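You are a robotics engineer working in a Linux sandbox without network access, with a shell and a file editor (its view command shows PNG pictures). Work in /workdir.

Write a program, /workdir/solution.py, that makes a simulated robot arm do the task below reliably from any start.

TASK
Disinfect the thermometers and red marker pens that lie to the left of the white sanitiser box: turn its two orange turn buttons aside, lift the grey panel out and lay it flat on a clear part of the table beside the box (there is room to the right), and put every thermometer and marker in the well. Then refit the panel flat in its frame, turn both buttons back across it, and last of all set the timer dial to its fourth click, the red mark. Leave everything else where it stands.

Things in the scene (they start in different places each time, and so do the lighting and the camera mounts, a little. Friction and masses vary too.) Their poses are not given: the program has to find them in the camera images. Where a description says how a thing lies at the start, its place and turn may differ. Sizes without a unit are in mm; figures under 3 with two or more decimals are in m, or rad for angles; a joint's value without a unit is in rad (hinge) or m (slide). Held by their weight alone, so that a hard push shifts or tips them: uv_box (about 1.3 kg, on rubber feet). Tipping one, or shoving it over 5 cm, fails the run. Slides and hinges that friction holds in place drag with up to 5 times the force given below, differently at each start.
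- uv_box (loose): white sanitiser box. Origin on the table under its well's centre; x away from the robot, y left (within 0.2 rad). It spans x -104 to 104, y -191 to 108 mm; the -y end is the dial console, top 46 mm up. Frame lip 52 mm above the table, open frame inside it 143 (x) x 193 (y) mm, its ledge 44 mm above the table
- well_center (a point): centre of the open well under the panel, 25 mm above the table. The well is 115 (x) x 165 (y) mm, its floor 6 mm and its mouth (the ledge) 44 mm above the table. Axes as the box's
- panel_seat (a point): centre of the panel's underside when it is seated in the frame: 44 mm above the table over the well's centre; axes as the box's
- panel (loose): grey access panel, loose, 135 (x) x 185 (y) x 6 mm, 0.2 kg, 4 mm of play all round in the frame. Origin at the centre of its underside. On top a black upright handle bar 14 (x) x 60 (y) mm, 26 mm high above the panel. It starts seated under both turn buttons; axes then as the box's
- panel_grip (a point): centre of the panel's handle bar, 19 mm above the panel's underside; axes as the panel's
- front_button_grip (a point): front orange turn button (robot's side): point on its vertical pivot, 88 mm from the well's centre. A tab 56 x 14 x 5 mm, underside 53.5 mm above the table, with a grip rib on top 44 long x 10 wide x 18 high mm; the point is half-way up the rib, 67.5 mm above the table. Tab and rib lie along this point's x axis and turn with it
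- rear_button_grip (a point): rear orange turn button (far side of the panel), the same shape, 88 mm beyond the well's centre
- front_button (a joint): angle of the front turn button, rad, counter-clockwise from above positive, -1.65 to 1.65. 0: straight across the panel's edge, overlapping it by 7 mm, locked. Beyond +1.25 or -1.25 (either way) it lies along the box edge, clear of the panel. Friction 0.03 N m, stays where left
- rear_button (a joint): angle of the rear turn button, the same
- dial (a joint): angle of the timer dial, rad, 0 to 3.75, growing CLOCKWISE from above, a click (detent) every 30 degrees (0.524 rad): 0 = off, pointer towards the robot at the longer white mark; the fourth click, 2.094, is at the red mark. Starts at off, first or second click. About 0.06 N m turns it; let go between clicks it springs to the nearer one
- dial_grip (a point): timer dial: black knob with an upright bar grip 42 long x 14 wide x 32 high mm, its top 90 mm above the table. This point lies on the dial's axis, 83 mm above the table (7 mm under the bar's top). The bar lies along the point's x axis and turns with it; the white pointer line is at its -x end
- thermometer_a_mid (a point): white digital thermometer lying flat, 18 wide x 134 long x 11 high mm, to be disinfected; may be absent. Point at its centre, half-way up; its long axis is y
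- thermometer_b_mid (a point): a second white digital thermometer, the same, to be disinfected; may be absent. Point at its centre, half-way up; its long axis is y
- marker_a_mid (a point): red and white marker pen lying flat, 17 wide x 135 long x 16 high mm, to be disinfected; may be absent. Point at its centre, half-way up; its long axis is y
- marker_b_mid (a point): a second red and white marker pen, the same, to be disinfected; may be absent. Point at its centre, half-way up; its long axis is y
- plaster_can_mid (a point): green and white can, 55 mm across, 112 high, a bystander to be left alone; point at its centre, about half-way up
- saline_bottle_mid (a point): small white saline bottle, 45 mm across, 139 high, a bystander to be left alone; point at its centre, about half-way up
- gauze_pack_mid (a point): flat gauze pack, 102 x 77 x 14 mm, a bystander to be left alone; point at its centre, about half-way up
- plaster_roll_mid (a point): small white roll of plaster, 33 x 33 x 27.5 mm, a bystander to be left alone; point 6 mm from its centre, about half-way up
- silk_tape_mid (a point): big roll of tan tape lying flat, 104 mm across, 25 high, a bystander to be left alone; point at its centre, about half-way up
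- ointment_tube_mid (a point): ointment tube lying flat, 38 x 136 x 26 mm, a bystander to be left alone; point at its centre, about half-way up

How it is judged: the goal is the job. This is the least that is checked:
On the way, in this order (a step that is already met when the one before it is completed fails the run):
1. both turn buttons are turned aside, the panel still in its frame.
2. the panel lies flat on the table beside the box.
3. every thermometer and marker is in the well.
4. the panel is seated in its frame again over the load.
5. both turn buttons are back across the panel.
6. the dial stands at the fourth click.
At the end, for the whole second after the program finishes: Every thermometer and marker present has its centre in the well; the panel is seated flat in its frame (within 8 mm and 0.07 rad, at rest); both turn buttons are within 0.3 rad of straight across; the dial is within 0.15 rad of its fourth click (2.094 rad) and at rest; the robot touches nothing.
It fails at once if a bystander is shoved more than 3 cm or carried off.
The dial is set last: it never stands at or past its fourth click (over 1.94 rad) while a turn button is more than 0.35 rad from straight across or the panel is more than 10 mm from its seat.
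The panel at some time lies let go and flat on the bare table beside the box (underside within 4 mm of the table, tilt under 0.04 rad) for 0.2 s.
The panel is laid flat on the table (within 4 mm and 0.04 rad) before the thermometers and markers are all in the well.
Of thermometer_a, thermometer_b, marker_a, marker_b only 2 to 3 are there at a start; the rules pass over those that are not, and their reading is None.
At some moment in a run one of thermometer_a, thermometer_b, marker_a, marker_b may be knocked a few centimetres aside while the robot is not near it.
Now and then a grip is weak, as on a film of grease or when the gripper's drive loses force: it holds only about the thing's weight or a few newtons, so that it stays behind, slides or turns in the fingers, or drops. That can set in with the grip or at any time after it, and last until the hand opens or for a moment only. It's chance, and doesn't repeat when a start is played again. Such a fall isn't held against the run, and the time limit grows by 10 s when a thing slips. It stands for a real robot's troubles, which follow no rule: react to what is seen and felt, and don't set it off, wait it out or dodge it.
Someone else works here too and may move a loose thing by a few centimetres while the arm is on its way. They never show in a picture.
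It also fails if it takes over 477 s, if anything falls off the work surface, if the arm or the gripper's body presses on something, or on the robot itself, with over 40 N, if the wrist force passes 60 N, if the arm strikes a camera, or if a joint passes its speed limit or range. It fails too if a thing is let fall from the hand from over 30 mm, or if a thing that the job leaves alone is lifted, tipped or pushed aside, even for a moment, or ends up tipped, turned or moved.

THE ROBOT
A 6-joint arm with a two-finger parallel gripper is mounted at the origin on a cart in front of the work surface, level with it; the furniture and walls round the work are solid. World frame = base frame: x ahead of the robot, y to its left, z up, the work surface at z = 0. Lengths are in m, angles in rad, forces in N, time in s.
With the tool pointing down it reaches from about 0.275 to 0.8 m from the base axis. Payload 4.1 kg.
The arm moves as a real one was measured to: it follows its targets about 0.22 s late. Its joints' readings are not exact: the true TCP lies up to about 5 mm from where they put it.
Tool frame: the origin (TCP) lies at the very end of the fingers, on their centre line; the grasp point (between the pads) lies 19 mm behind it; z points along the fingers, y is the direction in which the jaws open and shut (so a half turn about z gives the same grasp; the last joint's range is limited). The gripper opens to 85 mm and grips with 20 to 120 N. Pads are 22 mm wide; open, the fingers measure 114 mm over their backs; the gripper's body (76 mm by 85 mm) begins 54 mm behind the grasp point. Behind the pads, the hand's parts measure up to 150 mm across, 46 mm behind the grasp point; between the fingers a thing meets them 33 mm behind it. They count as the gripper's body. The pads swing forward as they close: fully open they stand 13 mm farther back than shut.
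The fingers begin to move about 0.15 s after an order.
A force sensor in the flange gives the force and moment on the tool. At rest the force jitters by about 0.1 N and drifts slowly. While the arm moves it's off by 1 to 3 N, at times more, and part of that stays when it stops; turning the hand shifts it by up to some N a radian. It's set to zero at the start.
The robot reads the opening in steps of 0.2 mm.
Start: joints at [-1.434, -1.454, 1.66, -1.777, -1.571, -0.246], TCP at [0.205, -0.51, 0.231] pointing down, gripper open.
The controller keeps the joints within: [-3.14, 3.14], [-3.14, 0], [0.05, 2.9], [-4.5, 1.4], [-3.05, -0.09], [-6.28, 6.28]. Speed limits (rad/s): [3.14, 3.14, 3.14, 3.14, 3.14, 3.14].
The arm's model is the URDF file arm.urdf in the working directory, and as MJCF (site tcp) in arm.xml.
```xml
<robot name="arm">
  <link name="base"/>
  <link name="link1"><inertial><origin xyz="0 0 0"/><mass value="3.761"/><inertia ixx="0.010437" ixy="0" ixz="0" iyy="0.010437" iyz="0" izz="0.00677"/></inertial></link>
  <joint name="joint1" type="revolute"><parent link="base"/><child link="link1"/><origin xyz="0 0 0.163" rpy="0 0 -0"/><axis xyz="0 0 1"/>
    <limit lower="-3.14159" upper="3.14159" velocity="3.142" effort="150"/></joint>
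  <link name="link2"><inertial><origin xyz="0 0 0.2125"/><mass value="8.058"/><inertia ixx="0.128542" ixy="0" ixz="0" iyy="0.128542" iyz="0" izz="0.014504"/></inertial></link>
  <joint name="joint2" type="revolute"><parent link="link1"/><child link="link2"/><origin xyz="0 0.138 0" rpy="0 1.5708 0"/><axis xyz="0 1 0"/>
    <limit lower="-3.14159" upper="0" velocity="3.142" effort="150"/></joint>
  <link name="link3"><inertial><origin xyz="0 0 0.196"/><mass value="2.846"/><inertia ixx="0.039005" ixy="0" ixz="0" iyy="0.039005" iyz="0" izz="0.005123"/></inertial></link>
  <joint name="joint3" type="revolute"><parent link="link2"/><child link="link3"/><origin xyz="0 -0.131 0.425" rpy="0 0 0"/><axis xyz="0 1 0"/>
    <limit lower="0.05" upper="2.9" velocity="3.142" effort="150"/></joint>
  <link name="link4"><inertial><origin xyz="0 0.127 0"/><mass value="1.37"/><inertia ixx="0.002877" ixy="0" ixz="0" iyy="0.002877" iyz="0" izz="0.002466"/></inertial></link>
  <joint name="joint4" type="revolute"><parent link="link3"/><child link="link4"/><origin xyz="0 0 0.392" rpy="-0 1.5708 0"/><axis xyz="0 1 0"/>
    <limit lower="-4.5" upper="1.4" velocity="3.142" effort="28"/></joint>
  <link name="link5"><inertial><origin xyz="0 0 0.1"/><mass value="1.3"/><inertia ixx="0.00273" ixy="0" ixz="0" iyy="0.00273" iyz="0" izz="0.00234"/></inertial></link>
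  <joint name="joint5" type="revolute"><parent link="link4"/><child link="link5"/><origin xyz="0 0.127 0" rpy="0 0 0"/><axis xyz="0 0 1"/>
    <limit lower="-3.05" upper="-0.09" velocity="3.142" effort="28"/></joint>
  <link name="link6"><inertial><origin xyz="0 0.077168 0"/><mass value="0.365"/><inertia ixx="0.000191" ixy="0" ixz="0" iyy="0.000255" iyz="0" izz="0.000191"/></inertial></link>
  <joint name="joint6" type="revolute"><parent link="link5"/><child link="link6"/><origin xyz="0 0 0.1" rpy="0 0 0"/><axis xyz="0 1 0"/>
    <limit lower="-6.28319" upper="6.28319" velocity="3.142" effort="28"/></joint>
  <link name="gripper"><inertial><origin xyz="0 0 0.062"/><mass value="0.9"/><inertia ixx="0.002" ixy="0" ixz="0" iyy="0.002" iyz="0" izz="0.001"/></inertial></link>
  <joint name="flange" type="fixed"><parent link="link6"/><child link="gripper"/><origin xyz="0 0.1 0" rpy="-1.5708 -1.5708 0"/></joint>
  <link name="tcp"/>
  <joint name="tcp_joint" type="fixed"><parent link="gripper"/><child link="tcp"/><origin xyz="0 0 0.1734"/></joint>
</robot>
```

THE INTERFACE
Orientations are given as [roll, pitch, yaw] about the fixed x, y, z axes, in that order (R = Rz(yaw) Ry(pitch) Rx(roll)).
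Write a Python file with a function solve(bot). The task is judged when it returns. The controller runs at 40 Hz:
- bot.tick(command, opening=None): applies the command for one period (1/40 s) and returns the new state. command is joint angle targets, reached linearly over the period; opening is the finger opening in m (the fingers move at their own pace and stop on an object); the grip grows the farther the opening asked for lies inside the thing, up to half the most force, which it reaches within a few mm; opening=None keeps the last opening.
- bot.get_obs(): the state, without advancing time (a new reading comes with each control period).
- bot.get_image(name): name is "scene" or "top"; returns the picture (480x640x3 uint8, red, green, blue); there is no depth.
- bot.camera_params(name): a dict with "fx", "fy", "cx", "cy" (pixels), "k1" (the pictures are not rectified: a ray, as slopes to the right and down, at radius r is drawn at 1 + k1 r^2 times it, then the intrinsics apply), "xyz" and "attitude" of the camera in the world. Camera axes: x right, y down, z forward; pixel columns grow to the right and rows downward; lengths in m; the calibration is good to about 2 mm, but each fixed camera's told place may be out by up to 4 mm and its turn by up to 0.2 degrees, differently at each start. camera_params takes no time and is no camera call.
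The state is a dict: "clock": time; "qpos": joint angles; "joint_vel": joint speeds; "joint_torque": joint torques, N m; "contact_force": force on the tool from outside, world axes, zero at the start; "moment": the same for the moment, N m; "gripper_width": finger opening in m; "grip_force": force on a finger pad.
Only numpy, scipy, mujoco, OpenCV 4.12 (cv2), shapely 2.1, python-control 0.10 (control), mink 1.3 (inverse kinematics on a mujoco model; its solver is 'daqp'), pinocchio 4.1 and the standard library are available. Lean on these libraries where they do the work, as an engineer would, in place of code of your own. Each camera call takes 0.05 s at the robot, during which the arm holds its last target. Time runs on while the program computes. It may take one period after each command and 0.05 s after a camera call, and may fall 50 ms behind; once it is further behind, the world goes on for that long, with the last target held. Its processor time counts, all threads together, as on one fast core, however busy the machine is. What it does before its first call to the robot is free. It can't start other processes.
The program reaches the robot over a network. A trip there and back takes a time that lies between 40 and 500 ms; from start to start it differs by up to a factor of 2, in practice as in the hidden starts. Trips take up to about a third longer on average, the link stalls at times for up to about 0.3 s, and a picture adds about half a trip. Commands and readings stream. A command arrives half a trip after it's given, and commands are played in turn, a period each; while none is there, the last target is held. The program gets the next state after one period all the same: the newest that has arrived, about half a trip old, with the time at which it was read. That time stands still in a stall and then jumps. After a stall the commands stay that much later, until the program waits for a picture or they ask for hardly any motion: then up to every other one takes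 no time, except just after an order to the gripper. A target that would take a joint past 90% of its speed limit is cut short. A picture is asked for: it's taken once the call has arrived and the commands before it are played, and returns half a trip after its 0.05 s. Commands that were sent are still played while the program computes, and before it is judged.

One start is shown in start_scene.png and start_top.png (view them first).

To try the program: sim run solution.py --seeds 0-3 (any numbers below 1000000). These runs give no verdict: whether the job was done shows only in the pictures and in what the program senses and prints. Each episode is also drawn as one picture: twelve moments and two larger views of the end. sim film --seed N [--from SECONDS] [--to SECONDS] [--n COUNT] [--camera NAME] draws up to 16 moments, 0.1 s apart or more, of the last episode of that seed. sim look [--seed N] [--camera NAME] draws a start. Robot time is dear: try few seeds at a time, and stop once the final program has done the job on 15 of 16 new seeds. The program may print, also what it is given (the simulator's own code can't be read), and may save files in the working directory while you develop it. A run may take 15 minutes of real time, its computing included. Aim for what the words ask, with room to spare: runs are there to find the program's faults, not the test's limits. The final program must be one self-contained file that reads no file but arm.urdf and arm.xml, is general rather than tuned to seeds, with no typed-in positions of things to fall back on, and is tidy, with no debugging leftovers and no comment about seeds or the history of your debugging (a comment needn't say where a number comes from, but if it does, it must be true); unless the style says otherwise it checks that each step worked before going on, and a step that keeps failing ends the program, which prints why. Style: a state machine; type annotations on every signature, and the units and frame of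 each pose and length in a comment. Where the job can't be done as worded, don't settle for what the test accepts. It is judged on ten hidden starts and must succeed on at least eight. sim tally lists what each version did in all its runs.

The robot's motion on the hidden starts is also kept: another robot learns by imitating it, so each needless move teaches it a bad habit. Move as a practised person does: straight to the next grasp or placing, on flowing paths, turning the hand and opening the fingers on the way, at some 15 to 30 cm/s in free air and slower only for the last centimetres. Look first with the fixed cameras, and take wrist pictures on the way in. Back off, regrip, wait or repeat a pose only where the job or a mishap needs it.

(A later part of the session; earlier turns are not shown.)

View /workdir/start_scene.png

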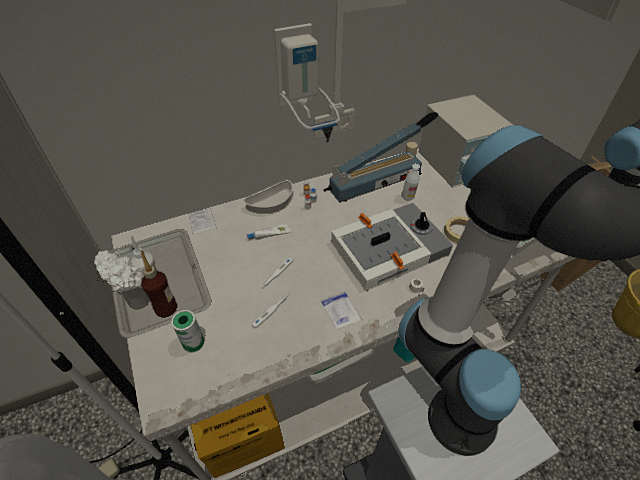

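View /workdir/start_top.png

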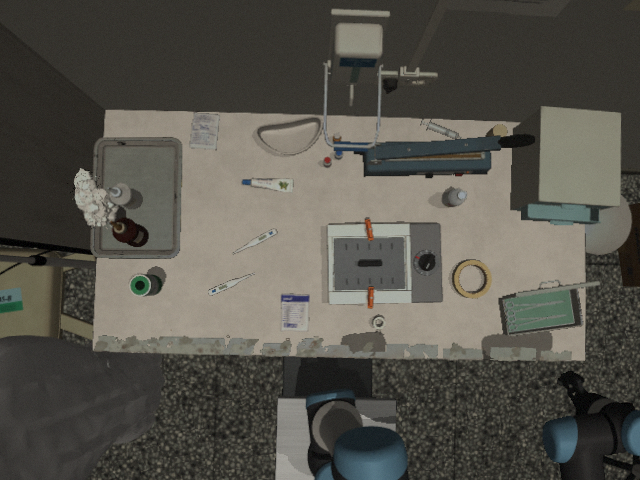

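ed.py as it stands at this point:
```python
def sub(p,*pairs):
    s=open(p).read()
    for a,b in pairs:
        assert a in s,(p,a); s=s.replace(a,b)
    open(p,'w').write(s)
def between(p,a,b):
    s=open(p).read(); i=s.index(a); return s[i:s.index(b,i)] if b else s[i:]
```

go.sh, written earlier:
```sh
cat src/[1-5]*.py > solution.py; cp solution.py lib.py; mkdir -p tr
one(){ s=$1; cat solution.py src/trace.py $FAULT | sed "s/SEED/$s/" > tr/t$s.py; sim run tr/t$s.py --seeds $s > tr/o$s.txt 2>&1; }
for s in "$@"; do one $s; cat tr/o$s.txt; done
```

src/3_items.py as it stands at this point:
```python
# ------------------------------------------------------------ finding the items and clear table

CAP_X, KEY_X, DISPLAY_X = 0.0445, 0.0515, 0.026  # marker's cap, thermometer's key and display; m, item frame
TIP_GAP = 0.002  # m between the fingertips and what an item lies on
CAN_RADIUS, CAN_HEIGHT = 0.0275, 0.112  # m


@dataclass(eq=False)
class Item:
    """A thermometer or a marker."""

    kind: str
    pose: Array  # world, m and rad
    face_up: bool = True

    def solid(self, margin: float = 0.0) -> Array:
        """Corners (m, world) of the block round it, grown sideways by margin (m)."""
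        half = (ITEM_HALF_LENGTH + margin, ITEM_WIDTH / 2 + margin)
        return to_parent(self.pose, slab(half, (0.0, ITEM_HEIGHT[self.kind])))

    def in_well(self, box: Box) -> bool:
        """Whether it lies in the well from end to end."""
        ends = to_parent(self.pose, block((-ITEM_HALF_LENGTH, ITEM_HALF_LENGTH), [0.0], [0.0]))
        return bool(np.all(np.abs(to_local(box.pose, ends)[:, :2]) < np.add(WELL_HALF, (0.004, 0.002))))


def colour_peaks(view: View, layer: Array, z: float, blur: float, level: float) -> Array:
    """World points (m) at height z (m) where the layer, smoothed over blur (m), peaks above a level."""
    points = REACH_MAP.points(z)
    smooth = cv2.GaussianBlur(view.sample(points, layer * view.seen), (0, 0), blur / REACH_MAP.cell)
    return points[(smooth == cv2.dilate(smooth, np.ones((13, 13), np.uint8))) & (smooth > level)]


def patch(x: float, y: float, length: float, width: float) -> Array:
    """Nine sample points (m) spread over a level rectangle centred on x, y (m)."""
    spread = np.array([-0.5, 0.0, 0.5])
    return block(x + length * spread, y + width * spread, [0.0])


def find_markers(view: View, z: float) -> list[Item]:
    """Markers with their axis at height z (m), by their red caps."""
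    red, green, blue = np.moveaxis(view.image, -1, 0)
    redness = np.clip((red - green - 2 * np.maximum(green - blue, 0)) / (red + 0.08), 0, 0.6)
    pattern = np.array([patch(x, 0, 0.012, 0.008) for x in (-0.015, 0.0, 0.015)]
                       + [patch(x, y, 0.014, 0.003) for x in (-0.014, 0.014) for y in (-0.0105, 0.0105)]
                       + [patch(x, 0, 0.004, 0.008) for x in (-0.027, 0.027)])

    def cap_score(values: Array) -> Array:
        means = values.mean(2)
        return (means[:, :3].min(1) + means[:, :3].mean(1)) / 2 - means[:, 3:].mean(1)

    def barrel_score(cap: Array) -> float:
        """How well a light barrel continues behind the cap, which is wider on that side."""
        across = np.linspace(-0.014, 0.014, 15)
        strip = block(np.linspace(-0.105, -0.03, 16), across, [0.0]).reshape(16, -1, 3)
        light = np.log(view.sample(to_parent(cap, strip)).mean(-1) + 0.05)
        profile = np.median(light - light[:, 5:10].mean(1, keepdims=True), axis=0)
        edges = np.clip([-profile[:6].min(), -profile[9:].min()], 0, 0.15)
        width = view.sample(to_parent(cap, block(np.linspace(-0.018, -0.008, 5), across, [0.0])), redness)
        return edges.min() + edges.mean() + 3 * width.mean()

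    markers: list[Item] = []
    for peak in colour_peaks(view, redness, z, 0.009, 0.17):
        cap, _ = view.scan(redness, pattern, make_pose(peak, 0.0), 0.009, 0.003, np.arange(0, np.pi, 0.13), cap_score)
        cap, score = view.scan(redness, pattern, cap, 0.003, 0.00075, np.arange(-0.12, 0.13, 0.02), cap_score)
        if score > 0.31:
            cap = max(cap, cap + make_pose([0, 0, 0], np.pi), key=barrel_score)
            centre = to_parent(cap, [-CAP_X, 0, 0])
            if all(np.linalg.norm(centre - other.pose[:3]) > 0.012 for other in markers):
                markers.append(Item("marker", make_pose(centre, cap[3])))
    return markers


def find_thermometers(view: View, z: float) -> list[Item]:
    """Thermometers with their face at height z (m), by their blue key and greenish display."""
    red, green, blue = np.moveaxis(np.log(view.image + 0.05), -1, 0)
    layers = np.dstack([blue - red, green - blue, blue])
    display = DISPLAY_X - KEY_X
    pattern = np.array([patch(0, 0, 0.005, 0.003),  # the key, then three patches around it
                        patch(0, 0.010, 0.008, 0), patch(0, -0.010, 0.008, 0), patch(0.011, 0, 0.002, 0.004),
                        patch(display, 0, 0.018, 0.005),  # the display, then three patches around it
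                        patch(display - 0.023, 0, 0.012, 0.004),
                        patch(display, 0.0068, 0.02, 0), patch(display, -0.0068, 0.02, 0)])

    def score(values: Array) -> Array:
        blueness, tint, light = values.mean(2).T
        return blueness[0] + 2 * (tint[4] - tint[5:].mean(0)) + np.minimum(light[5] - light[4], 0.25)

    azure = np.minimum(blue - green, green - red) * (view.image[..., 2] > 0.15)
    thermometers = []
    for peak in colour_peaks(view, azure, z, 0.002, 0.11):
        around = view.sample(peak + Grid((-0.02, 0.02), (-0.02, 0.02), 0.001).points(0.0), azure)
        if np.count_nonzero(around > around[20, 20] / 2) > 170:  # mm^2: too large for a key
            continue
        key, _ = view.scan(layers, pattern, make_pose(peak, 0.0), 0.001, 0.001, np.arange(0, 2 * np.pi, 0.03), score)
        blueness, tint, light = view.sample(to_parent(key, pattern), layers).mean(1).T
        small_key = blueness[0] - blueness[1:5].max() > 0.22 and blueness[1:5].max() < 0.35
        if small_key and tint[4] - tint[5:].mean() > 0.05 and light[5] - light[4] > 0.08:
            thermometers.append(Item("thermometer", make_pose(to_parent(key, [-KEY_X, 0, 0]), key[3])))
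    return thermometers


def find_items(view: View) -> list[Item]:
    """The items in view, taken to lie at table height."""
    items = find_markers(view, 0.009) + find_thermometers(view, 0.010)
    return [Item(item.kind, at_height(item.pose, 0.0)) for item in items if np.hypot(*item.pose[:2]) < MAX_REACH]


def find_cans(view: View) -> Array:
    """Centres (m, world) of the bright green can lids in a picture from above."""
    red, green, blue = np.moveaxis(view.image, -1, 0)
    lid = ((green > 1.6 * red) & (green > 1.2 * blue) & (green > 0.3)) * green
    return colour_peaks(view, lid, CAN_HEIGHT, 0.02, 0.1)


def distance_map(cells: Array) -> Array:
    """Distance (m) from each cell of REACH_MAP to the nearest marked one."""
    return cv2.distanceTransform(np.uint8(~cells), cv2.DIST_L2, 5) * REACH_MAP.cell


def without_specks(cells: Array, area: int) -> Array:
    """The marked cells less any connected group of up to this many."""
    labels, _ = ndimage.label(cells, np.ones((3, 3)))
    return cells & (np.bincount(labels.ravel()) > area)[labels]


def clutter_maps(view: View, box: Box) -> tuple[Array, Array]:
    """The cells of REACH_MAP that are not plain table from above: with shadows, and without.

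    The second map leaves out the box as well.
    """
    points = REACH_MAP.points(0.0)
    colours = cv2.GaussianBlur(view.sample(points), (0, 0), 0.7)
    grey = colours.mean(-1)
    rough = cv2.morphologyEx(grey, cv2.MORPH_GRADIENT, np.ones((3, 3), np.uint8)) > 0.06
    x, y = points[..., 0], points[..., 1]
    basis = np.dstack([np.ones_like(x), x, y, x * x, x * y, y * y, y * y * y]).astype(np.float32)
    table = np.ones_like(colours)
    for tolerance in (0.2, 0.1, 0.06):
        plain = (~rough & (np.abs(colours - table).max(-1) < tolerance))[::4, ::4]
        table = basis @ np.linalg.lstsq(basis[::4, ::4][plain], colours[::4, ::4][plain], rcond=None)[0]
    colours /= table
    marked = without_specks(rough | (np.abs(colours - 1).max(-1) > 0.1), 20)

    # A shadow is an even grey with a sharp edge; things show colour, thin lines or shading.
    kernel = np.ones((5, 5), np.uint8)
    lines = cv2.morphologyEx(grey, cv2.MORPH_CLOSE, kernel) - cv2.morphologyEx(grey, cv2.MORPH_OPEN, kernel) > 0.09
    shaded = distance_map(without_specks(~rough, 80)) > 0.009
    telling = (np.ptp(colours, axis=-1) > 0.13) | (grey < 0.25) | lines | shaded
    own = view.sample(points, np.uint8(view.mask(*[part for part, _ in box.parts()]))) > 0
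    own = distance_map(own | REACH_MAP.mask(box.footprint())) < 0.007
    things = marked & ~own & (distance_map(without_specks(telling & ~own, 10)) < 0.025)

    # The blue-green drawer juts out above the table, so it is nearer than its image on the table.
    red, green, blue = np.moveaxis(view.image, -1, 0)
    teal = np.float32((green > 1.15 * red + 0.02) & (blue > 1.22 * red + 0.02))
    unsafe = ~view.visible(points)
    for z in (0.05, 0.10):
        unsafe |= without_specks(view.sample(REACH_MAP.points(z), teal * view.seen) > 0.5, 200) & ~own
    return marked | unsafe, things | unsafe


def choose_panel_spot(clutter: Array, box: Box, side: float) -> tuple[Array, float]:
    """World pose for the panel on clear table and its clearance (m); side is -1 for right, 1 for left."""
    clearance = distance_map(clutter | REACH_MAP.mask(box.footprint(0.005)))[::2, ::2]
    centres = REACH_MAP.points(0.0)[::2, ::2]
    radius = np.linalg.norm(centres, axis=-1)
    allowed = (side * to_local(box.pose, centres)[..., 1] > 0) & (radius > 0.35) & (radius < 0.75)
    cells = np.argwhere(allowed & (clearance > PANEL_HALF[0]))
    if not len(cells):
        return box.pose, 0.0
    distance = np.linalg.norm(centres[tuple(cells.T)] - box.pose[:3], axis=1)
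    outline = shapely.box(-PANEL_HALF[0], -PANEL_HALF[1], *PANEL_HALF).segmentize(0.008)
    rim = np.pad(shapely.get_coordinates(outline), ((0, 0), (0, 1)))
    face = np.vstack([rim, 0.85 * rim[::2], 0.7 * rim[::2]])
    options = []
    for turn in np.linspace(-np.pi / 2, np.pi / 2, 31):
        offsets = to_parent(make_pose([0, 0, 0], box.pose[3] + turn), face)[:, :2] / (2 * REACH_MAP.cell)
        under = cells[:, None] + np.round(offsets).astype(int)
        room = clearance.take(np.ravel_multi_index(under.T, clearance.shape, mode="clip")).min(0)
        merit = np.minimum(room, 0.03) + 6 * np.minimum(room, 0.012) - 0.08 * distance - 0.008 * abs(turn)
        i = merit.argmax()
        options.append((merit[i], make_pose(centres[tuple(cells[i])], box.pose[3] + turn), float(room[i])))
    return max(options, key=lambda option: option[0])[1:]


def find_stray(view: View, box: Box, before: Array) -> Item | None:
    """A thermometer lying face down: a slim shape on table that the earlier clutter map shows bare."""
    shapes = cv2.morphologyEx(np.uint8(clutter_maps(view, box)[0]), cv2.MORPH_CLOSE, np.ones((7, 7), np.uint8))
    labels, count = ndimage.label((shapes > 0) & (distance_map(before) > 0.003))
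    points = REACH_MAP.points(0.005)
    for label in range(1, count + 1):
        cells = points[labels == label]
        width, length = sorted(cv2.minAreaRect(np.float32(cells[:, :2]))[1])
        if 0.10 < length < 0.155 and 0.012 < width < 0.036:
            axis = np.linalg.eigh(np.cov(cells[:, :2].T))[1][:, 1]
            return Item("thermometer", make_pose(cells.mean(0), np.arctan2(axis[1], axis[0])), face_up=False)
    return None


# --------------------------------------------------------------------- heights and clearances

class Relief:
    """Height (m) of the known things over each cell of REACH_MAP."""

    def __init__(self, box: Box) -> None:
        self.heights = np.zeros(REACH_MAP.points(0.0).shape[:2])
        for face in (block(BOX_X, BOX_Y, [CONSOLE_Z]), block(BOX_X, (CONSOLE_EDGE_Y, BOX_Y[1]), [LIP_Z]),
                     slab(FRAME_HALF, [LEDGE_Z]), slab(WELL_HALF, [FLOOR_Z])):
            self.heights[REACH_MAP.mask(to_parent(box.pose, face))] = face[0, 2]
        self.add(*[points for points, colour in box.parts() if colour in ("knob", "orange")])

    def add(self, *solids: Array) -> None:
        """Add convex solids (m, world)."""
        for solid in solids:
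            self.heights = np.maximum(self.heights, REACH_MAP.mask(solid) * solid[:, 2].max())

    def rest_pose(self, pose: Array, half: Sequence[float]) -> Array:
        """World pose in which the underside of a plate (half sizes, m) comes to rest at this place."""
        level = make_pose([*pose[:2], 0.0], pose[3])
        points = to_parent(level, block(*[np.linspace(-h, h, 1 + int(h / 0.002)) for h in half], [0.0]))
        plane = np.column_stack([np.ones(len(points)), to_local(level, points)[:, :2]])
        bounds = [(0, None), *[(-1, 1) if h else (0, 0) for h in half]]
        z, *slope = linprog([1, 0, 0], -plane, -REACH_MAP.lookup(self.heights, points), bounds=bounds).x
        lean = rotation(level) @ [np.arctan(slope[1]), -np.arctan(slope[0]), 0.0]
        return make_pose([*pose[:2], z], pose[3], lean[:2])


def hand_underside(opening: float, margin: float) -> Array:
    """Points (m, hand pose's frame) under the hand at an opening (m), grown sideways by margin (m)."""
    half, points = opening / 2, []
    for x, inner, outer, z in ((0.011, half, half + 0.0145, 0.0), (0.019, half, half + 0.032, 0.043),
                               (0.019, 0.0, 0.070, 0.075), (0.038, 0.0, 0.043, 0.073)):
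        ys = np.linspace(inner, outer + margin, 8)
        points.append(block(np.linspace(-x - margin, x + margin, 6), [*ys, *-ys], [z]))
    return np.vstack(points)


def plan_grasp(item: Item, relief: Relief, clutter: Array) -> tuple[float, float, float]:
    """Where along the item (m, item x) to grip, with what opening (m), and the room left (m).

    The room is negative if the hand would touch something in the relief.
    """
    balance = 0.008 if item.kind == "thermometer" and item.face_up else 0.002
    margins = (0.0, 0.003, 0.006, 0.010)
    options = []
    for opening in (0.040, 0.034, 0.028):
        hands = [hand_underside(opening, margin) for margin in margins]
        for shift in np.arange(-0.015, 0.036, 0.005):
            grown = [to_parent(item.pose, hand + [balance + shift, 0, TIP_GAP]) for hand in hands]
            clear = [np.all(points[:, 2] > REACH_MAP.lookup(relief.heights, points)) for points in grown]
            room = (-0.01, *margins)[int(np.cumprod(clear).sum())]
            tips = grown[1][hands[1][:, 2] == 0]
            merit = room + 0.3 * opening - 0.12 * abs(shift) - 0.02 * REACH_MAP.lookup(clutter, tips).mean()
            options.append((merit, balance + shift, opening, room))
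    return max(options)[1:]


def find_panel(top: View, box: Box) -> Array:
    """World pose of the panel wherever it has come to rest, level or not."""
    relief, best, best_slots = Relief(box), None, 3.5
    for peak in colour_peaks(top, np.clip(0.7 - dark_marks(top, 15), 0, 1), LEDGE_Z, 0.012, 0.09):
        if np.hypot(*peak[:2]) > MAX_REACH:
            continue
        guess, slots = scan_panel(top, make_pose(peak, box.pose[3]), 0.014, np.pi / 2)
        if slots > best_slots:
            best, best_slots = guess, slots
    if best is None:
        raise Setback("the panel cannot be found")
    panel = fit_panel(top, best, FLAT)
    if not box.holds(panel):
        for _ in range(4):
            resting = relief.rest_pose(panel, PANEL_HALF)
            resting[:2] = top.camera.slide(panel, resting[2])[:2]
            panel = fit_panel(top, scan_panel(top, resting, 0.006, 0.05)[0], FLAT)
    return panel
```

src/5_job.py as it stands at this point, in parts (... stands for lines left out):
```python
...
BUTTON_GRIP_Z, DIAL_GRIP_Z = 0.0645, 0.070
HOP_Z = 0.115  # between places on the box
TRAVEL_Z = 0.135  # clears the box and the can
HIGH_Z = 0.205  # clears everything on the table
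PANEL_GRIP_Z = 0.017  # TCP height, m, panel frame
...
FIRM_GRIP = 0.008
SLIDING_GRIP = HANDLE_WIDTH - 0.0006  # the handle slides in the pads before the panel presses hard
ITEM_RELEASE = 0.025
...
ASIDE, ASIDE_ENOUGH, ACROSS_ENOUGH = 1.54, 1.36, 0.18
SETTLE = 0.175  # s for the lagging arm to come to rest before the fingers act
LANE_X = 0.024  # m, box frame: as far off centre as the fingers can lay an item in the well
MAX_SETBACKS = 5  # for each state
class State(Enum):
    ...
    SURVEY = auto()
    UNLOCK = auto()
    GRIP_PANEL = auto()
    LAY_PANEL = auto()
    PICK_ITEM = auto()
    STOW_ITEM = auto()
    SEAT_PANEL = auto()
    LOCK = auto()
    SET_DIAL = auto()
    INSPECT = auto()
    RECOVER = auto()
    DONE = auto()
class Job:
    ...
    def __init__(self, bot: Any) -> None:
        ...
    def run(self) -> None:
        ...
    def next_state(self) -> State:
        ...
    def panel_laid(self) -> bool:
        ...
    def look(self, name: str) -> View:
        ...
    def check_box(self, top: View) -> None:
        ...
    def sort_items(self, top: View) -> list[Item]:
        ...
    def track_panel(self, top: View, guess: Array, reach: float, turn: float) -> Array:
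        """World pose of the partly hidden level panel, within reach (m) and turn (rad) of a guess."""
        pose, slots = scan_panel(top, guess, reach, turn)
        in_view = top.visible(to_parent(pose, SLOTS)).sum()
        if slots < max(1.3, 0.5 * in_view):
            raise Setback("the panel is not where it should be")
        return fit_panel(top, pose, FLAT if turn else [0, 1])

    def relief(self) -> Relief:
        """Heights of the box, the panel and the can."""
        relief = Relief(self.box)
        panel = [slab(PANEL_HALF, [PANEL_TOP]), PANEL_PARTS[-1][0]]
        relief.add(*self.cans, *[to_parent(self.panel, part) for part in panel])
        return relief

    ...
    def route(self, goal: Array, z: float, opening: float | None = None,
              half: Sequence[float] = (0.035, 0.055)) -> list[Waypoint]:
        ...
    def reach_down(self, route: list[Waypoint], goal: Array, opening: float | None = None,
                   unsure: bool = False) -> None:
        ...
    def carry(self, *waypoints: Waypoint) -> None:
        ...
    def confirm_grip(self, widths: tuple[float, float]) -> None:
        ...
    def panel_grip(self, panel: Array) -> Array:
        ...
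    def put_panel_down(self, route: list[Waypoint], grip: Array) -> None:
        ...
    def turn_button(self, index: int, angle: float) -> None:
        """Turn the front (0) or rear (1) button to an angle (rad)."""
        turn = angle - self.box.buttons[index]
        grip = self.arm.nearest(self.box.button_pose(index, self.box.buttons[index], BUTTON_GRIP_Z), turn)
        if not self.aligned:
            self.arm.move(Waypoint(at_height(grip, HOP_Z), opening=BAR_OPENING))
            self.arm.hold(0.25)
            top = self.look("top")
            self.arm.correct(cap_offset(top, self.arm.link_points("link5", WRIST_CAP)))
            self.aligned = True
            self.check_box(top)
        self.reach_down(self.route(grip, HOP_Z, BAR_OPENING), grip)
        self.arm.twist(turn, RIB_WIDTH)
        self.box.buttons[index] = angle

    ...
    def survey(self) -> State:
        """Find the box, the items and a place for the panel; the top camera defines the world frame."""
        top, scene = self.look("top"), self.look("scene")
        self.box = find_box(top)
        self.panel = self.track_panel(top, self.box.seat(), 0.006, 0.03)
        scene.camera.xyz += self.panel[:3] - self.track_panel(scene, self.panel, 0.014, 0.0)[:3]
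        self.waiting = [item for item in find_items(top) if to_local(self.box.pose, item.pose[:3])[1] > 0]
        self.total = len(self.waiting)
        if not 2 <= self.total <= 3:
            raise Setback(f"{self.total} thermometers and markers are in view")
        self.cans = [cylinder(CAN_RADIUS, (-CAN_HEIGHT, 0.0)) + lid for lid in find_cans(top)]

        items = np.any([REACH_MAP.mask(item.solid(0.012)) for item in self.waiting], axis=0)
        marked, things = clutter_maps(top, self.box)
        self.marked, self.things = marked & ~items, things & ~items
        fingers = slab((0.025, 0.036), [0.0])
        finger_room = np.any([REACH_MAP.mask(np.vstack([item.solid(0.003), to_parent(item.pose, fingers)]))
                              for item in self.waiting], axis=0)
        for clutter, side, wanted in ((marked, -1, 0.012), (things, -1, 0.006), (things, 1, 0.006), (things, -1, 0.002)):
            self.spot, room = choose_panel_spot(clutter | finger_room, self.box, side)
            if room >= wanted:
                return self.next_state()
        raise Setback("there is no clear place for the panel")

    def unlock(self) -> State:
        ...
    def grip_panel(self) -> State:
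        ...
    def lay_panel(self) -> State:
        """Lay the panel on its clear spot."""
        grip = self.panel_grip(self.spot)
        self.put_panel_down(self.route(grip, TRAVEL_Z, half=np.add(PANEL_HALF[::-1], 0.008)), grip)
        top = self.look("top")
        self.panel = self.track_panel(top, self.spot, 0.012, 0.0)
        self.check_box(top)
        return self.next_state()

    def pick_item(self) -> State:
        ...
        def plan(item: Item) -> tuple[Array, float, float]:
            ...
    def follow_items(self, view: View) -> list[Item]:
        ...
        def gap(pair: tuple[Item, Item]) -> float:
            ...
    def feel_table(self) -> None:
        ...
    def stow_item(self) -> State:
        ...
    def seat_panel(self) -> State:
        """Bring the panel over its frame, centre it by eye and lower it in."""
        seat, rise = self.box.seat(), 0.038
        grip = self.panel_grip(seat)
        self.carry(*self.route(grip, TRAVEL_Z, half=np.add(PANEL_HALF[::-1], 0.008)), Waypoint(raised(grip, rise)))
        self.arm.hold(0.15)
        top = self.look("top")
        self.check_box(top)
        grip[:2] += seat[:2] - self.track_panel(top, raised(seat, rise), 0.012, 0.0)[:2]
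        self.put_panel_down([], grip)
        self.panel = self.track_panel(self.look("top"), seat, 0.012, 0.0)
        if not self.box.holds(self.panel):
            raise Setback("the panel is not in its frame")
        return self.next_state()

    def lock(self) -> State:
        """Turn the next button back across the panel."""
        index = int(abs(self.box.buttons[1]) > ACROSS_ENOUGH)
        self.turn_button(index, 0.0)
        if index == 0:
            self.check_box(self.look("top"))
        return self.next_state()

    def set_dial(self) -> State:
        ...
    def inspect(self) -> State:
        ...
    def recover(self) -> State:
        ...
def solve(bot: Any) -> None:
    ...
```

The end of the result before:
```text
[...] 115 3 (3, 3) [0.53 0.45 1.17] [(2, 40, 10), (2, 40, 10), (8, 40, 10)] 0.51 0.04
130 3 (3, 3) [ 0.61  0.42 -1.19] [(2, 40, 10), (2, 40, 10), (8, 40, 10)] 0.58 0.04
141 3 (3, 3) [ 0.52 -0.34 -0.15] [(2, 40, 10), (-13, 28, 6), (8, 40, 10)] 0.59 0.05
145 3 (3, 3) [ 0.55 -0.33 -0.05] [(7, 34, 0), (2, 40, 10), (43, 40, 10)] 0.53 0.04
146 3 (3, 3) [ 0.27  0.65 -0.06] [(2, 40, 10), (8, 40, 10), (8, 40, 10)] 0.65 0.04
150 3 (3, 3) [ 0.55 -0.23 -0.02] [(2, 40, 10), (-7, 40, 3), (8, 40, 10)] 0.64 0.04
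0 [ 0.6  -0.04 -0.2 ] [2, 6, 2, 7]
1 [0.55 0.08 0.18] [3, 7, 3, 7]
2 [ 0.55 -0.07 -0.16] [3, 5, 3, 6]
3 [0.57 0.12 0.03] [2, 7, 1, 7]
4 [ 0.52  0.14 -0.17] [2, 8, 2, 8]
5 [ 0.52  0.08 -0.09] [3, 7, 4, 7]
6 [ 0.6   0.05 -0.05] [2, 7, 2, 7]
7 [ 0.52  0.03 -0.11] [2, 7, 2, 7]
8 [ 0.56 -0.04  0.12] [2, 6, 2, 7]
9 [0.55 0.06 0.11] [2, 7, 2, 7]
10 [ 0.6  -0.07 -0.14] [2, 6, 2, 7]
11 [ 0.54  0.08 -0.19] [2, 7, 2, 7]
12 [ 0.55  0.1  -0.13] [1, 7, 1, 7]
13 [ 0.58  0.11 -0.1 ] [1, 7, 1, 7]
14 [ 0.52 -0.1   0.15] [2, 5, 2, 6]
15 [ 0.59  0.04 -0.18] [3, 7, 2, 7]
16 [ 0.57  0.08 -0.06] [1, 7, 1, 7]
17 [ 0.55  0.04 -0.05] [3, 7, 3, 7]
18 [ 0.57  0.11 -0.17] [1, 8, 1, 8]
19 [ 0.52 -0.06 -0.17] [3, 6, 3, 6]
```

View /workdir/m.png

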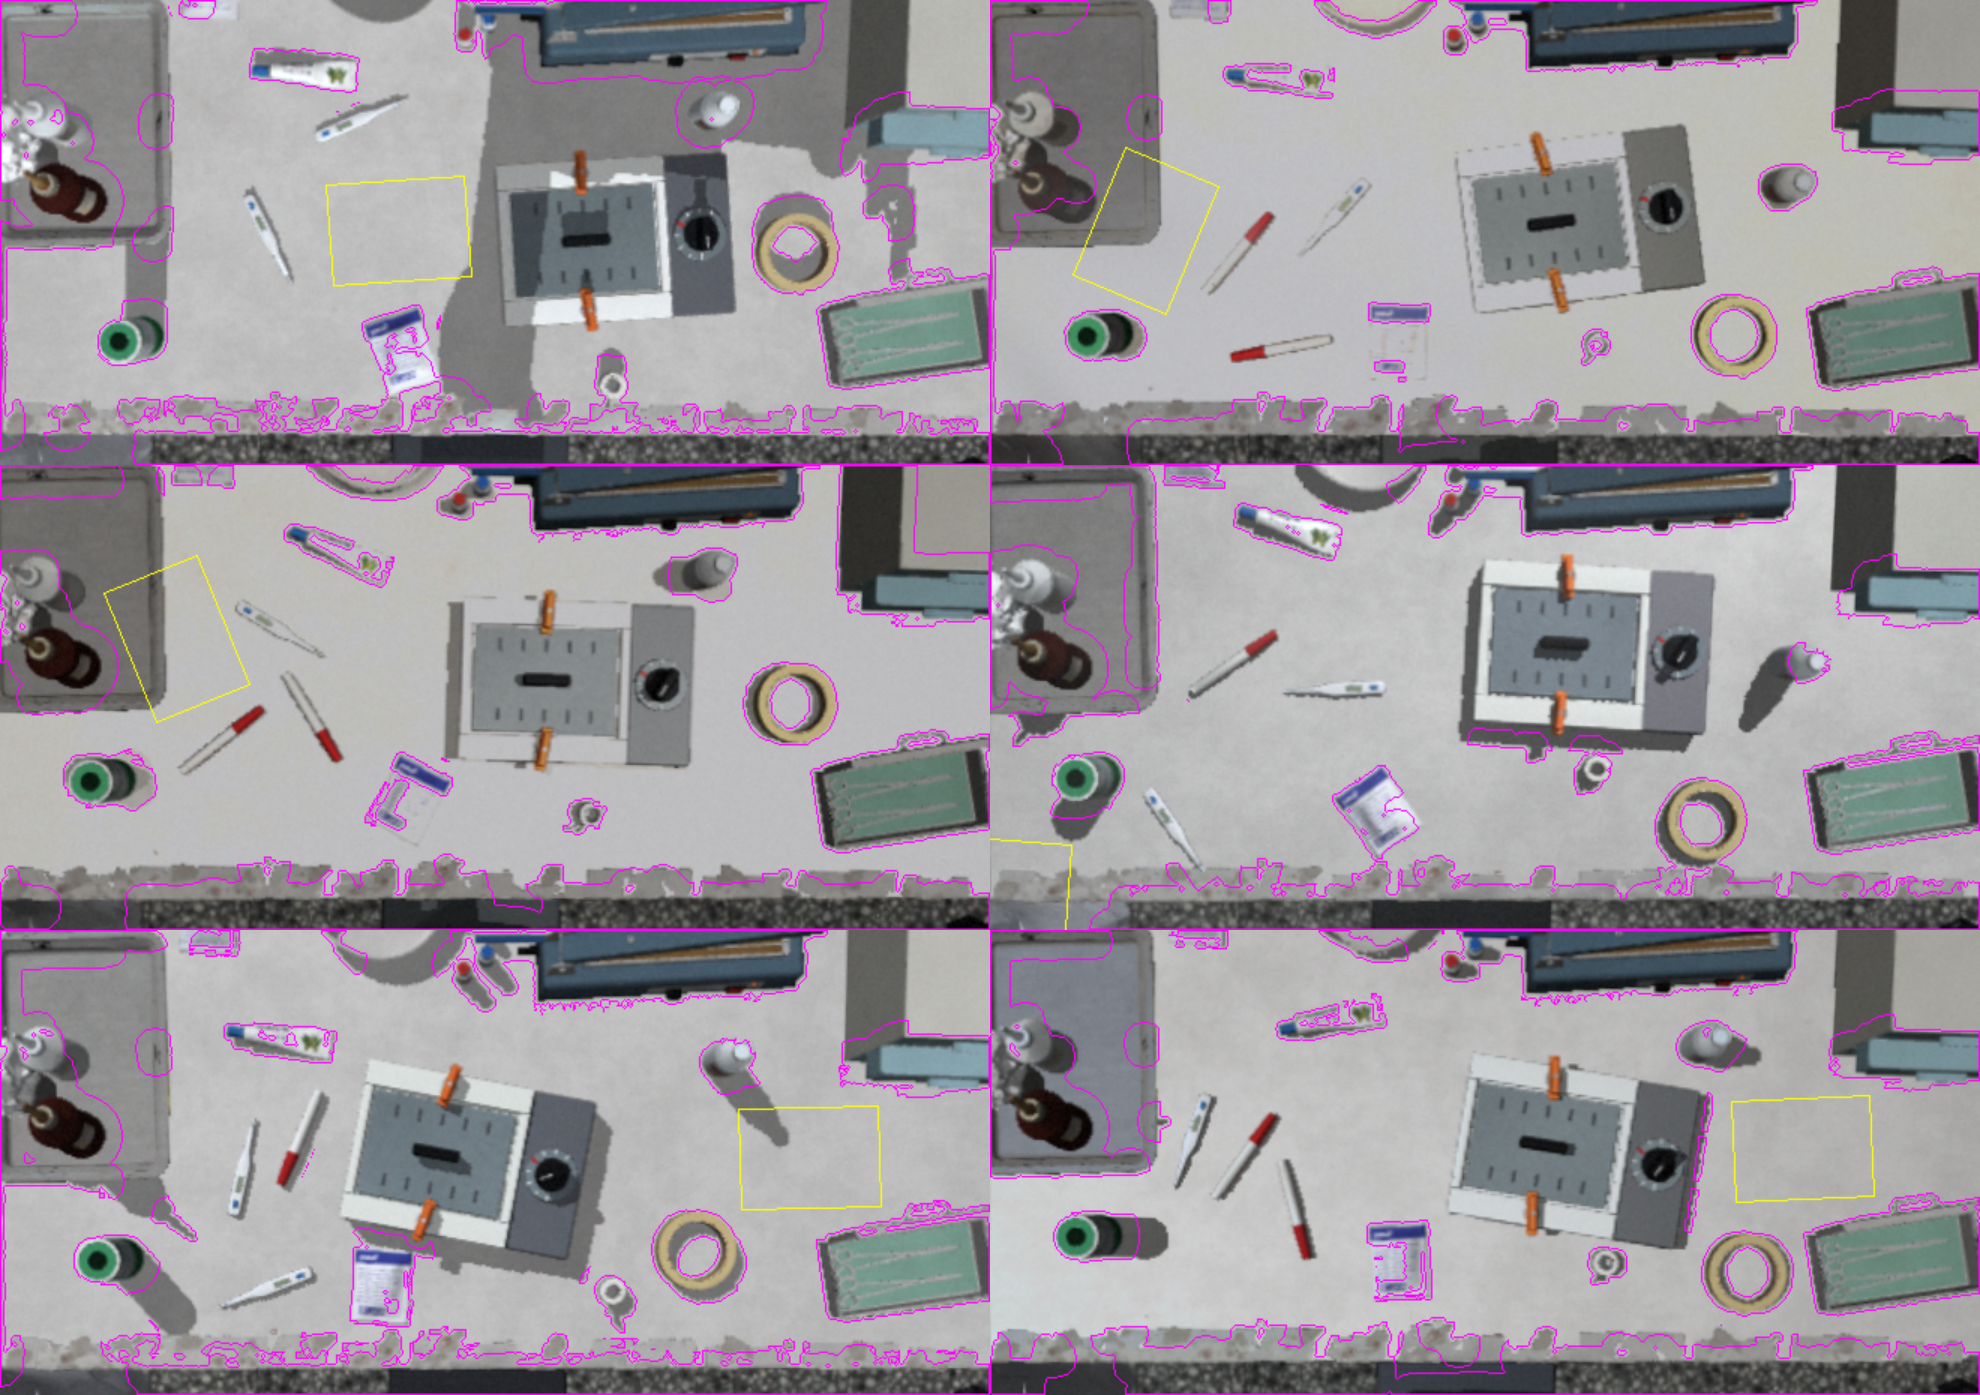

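```bash
cd /workdir; python3 - <<'E'
from ed import *
p='src/3_items.py'
sub(p,('''    things = marked & ~own & (distance_map(without_specks(telling & ~own, 10)) < 0.025)
''','''    telling = without_specks(telling & ~own, 10)
    nadir = view.camera.xyz * [1, 1, 0]  # the foot of a tall thing lies towards this from its top
    feet = REACH_MAP.lookup(telling, nadir + 1.07 * (points.reshape(-1, 3) - nadir)).reshape(telling.shape)
    things = marked & ~own & (distance_map(telling | feet) < 0.025)

    # The front edge of the table is worn but flat; the dark rows before it are floor.
    first_table = np.argmax(np.median(grey, axis=1) > 0.55) + 3
    first_plain = first_table + np.argmax(marked[first_table:].mean(1) < 0.3)
    things[:first_table], things[first_table:min(first_plain, first_table + 20)] = True, False
'''),('''    unsafe = ~view.visible(points)
''','''    unsafe = ~ndimage.binary_erosion(view.visible(points))
'''))
p='src/5_job.py'
sub(p,('(things, 1, 0.006), (things, -1, 0.002))','(marked, 1, 0.002), (things, -1, 0.002))'),
(between(p,'        top = self.look("top")\n        self.check_box(top)\n        grip[:2] +=','        if not self.box.holds(self.panel):\n            raise Setback("the panel is not in its'),'''        grip[:2] += seat[:2] - self.sight_panel(raised(seat, rise))[:2]
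        self.put_panel_down([], grip)
        self.panel = at_height(self.sight_panel(seat), seat[2])
'''),
('''    def relief(self)''','''    def sight_panel(self, expected: Array) -> Array:
        """World pose of the panel under the hand over the box, near an expected world pose.

        The slanting camera sees most of it. If it looks off, the top camera tells whether it is
        really to one side or only at another height.
        """
        scene = self.look("scene")
        seen = self.track_panel(scene, expected, 0.014, 0.0)
        if np.linalg.norm(seen[:2] - expected[:2]) < 0.0025:
            return seen
        top = self.look("top")
        trials = [scan_panel(top, scene.camera.slide(seen, expected[2] + rise), 0.0, 0.0)
                  for rise in np.arange(-0.014, 0.009, 0.002)]
        pose, slots = max(trials, key=lambda trial: trial[1])
        return fit_panel(top, pose, [0, 1]) if slots > 0.4 else seen

    def relief(self)'''),
('''        if index == 0:
            self.check_box(self.look("top"))
''','''        if index == 0:
            top = self.look("top")
            self.check_box(top)
            self.panel = self.track_panel(top, self.box.seat(), 0.012, 0.05)
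'''),('for lid in find_cans','for lid in find_cans'))
E
sed -i '/^for s in range(20):$/,$d' t4.py; OMP_NUM_THREADS=1 python3 t4.py; bash go.sh 0 5 13
```

View /workdir/m.png

```text
0 3 (3, 3) [ 0.56 -0.37 -0.2 ] [(2, 40, 10), (8, 40, 10), (8, 40, 10)] 0.61 0.05
1 3 (3, 3) [ 0.57 -0.25  0.07] [(2, 40, 10), (2, 40, 10), (8, 40, 10)] 0.58 0.04
2 3 (4, 3) [ 0.55 -0.42  0.05] [(2, 40, 10), (-13, 40, 10), (8, 40, 10)] 0.54 0.04
3 3 (3, 3) [ 0.58 -0.36  0.45] [(2, 28, 6), (2, 40, 10), (8, 40, 10)] 0.63 0.05
10 3 (3, 3) [ 0.55 -0.4  -0.03] [(2, 40, 10), (28, 40, 10), (-7, 34, 6)] 0.56 0.05
112 2 (2, 2) [ 0.54 -0.28 -0.19] [(2, 40, 10), (-2, 34, 6)] 0.55 0.02
115 3 (3, 3) [0.68 0.1  0.86] [(2, 40, 10), (2, 40, 10), (8, 40, 10)] 0.51 0.04
141 3 (3, 3) [ 0.52 -0.34 -0.15] [(2, 40, 10), (-13, 28, 6), (8, 40, 10)] 0.61 0.05
145 3 (3, 3) [ 0.55 -0.33 -0.05] [(7, 34, 0), (2, 40, 10), (43, 40, 10)] 0.6 0.04
146 3 (3, 3) [ 0.43  0.31 -1.11] [(2, 40, 10), (8, 40, 10), (8, 40, 10)] 0.63 0.04
150 3 (3, 3) [ 0.55 -0.23 -0.02] [(2, 40, 10), (-7, 40, 3), (8, 40, 10)] 0.69 0.04
seed 0: stopped at 56.10 s: the force at the wrist passed 60 N (56.1 s, 1.0 s of it while the program computed)
  peaks (forces smoothed over 0.04 s; joint_speed as a share of its limit): {'wrist_N': 60.27, 'joint_speed': 0.45}; upsets: ['thermometer_a knocked at 51.0 s']
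  printed:
      0.0 survey     F  0.0 err [0. 0. 0.] box [ 598.6  -38.9 -195.3] b [ 16.3 -18.1] d 0.52 pan [ 0.9  0.4 44. ] [-19.6   0.    0. ] m[ 394.8  427.4    0.  1650. ] t[464.5 325.7   0.  810. ] t[ 601.7  302.5    0.  1290. ]
      0.0 unlock     F 25.5 err [ 3.6 -2.3  0. ] 
      7.9 unlock     F 24.4 err [5.3 0.9 0. ] 
     12.4 grip_panel F 14.4 err [5.3 0.9 0. ] 
     14.9 lay_panel  F 17.3 err [5.3 0.9 0. ] [-0.5 -1.9  0. ]
     17.8 pick_item  F 21.6 err [5.3 0.9 2.3] w 15.9 g 43 well []
     28.1 stow_item  F 14.7 err [5.3 0.9 2.3] 
     31.0 pick_item  F 29.0 err [5.3 0.9 2.3] w 15.9 g 42 well [array([-23.3,  -2.3])]
     35.7 stow_item  F 24.2 err [5.3 0.9 2.3] 
     38.8 pick_item  F 20.4 err [5.3 0.9 2.3] w 13.6 g 56 well [array([-23.3,  -2.3]), array([26.5, -1.6])]
     43.9 stow_item  F 20.4 err [5.3 0.9 2.3] 
     47.3 grip_panel F 14.4 err [5.3 0.9 2.3] [-0.7 -1.5 -6.4]
     51.6 seat_panel F 17.0 err [5.3 0.9 2.3] [  21.7 -332.8    0. ]
seed 0 drawn, picture: /workdir/pics/film_27_0.png
1 run
seed 5: stopped at 81.84 s: the force at the wrist passed 60 N (81.84 s, 3.3 s of it while the program computed)
  peaks (forces smoothed over 0.04 s; joint_speed as a share of its limit): {'wrist_N': 60.06, 'joint_speed': 0.53}; upsets: ['marker_b knocked at 67.4 s']
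  printed:
      0.0 survey     F  0.0 err [0. 0. 0.] box [518.   81.3 -87.8] b [-1.7 19.8] d 0.50 pan [-0.9 -0.8 44. ] [-8.5  0.   0. ] m[524.6 351.3   0.  390. ] t[579.8 313.8   0.  300. ] t[622.5 263.    0.    0. ]
      0.0 unlock     F 33.7 err [0.4 1.1 0. ] 
      8.4 unlock     F 11.4 err [ 1.7 -1.9  0. ] 
     13.1 grip_panel F  8.1 err [ 1.7 -1.9  0. ] 
     15.8 lay_panel  F  7.4 err [ 1.7 -1.9  0. ] [0.1 1.3 0. ]
     19.5 pick_item  F 14.1 err [ 1.7 -1.9  2.3] w 15.9 g 42 well []
     29.9 stow_item  F  6.2 err [ 1.7 -1.9  2.3] 
     32.8 pick_item  F 11.0 err [ 1.7 -1.9  2.3] w 15.2 g 60 well []
     37.1 stow_item  F  7.2 err [ 1.7 -1.9  2.3] 
     39.9 pick_item  F 14.4 err [ 1.7 -1.9  2.3] w 13.6 g 55 well [array([-21.4,   2.6])]
     44.2 stow_item  F  9.4 err [ 1.7 -1.9  2.3] 
     46.9 grip_panel F  3.7 err [ 1.7 -1.9  2.3] [0.1 1.3 0. ]
    GRIP_PANEL: an item is outside the well; looking again.
     49.9 recover    F  4.5 err [ 1.7 -1.9  2.3] box [518.6  84.3 -98.9] b [-156.9  149.4] d 0.53 pan [  88.9 -446.9    0. ] [-62.5   0.    0. ] m[ 525.6  114.1   26.3 4641.6]
     52.5 pick_item  F  3.8 err [ 1.7 -1.9  2.3] w 8.7 g 0 well [array([4.8, 5.5])]
    PICK_ITEM: the jaws closed to 9 mm; looking again.
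     65.6 recover    F  4.0 err [ 1.7 -1.9  2.3] box [518.6  84.3 -99.3] b [-156.8  150. ] d 0.53 pan [  89.1 -446.8    0. ] [-62.5   0.    0. ] m[ 539.4  100.9    6.  4551.6]
     67.3 pick_item  F 11.3 err [ 1.7 -1.9  2.3] w 13.8 g 42 well [array([19.9,  5.8])]
     79.7 stow_item  F  5.5 err [ 1.7 -1.9  2.3] 
     81.5 grip_panel F  6.4 err [ 1.7 -1.9  2.3] [ -1.    2.9 -13.3]
seed 5 drawn, picture: /workdir/pics/film_28_5.png
1 run
seed 13: ran (77.0 s, 2.67 s of it while the program computed)
  peaks (forces smoothed over 0.04 s; joint_speed as a share of its limit): {'wrist_N': 21.24, 'joint_speed': 0.49}; upsets: ['thermometer_a was moved 32 mm at 25.6 s', 'thermometer_a knocked at 51.6 s']
  printed:
      0.0 survey     F  0.0 err [0. 0. 0.] box [582.  105.1 -97. ] b [-6.5 -7.1] d 0.57 pan [-1.2  1.  44. ] [-9.7  0.   0. ] m[ 610.   325.     0.  4101.6] t[ 377.1  392.1    0.  5130. ] t[512.5 298.7   0.  810. ]
      0.0 unlock     F 23.6 err [3.  3.2 0. ] 
      8.6 unlock     F 14.1 err [2.4 0.3 0. ] 
     13.4 grip_panel F  6.1 err [2.4 0.3 0. ] 
     16.1 lay_panel  F 10.9 err [2.4 0.3 0. ] 
    LAY_PANEL: the panel is not where it should be; looking again.
     18.9 recover    F  3.7 err [2.4 0.3 0. ] box [ 584.1  107.4 -113.6] b [-148.1 -144.3] d 0.56 pan [  -5.6 -317.3    0. ] [-11.3   0.    0. ] m[ 610.   325.     0.  4101.6] t[ 378.5  392.7    0.  5100. ] t[512.5 298.7   0.  810. ]
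     21.8 pick_item  F 17.8 err [2.4 0.3 2.3] w 15.2 g 60 well []
     32.2 stow_item  F  4.9 err [2.4 0.3 2.3] 
     34.8 pick_item  F 11.7 err [2.4 0.3 2.3] w 13.6 g 50 well []
     38.9 stow_item  F  5.8 err [2.4 0.3 2.3] 
     41.3 pick_item  F 15.4 err [2.4 0.3 2.3] w 15.2 g 62 well [array([-18.8,  -1.5])]
     45.7 stow_item  F 11.4 err [2.4 0.3 2.3] 
     48.6 grip_panel F  7.7 err [2.4 0.3 2.3] [  2.7   0.1 -11.3]
     52.9 seat_panel F 12.0 err [2.4 0.3 2.3] [  -5.4 -317.9    0. ]
    SEAT_PANEL: the panel is not where it should be; looking again.
     55.1 recover    F  3.5 err [2.4 0.3 2.3] box [ 584.1  107.4 -113.6] b [-148.  -144.2] d 0.57 pan [ 2.   2.5 44. ] [-12.3   0.    0. ] 
     57.4 lock       F 19.0 err [6.7 1.9 2.3] 
     63.6 lock       F 10.4 err [2.7 1.  2.3] 
     68.5 set_dial   F  6.4 err [4.6 1.3 2.3] 
     73.7 inspect    F  4.5 err [4.6 1.3 2.3] box [ 585.3  107.3 -116.6] b [-3.5 -6.2] d 2.13 pan [ 1.9  2.5 44. ] [-12.4   0.    0. ] 
    Done: 3 items in the well, panel locked, dial at 2.13 rad.
seed 13 drawn, picture: /workdir/pics/film_29_13.png
1 run
```

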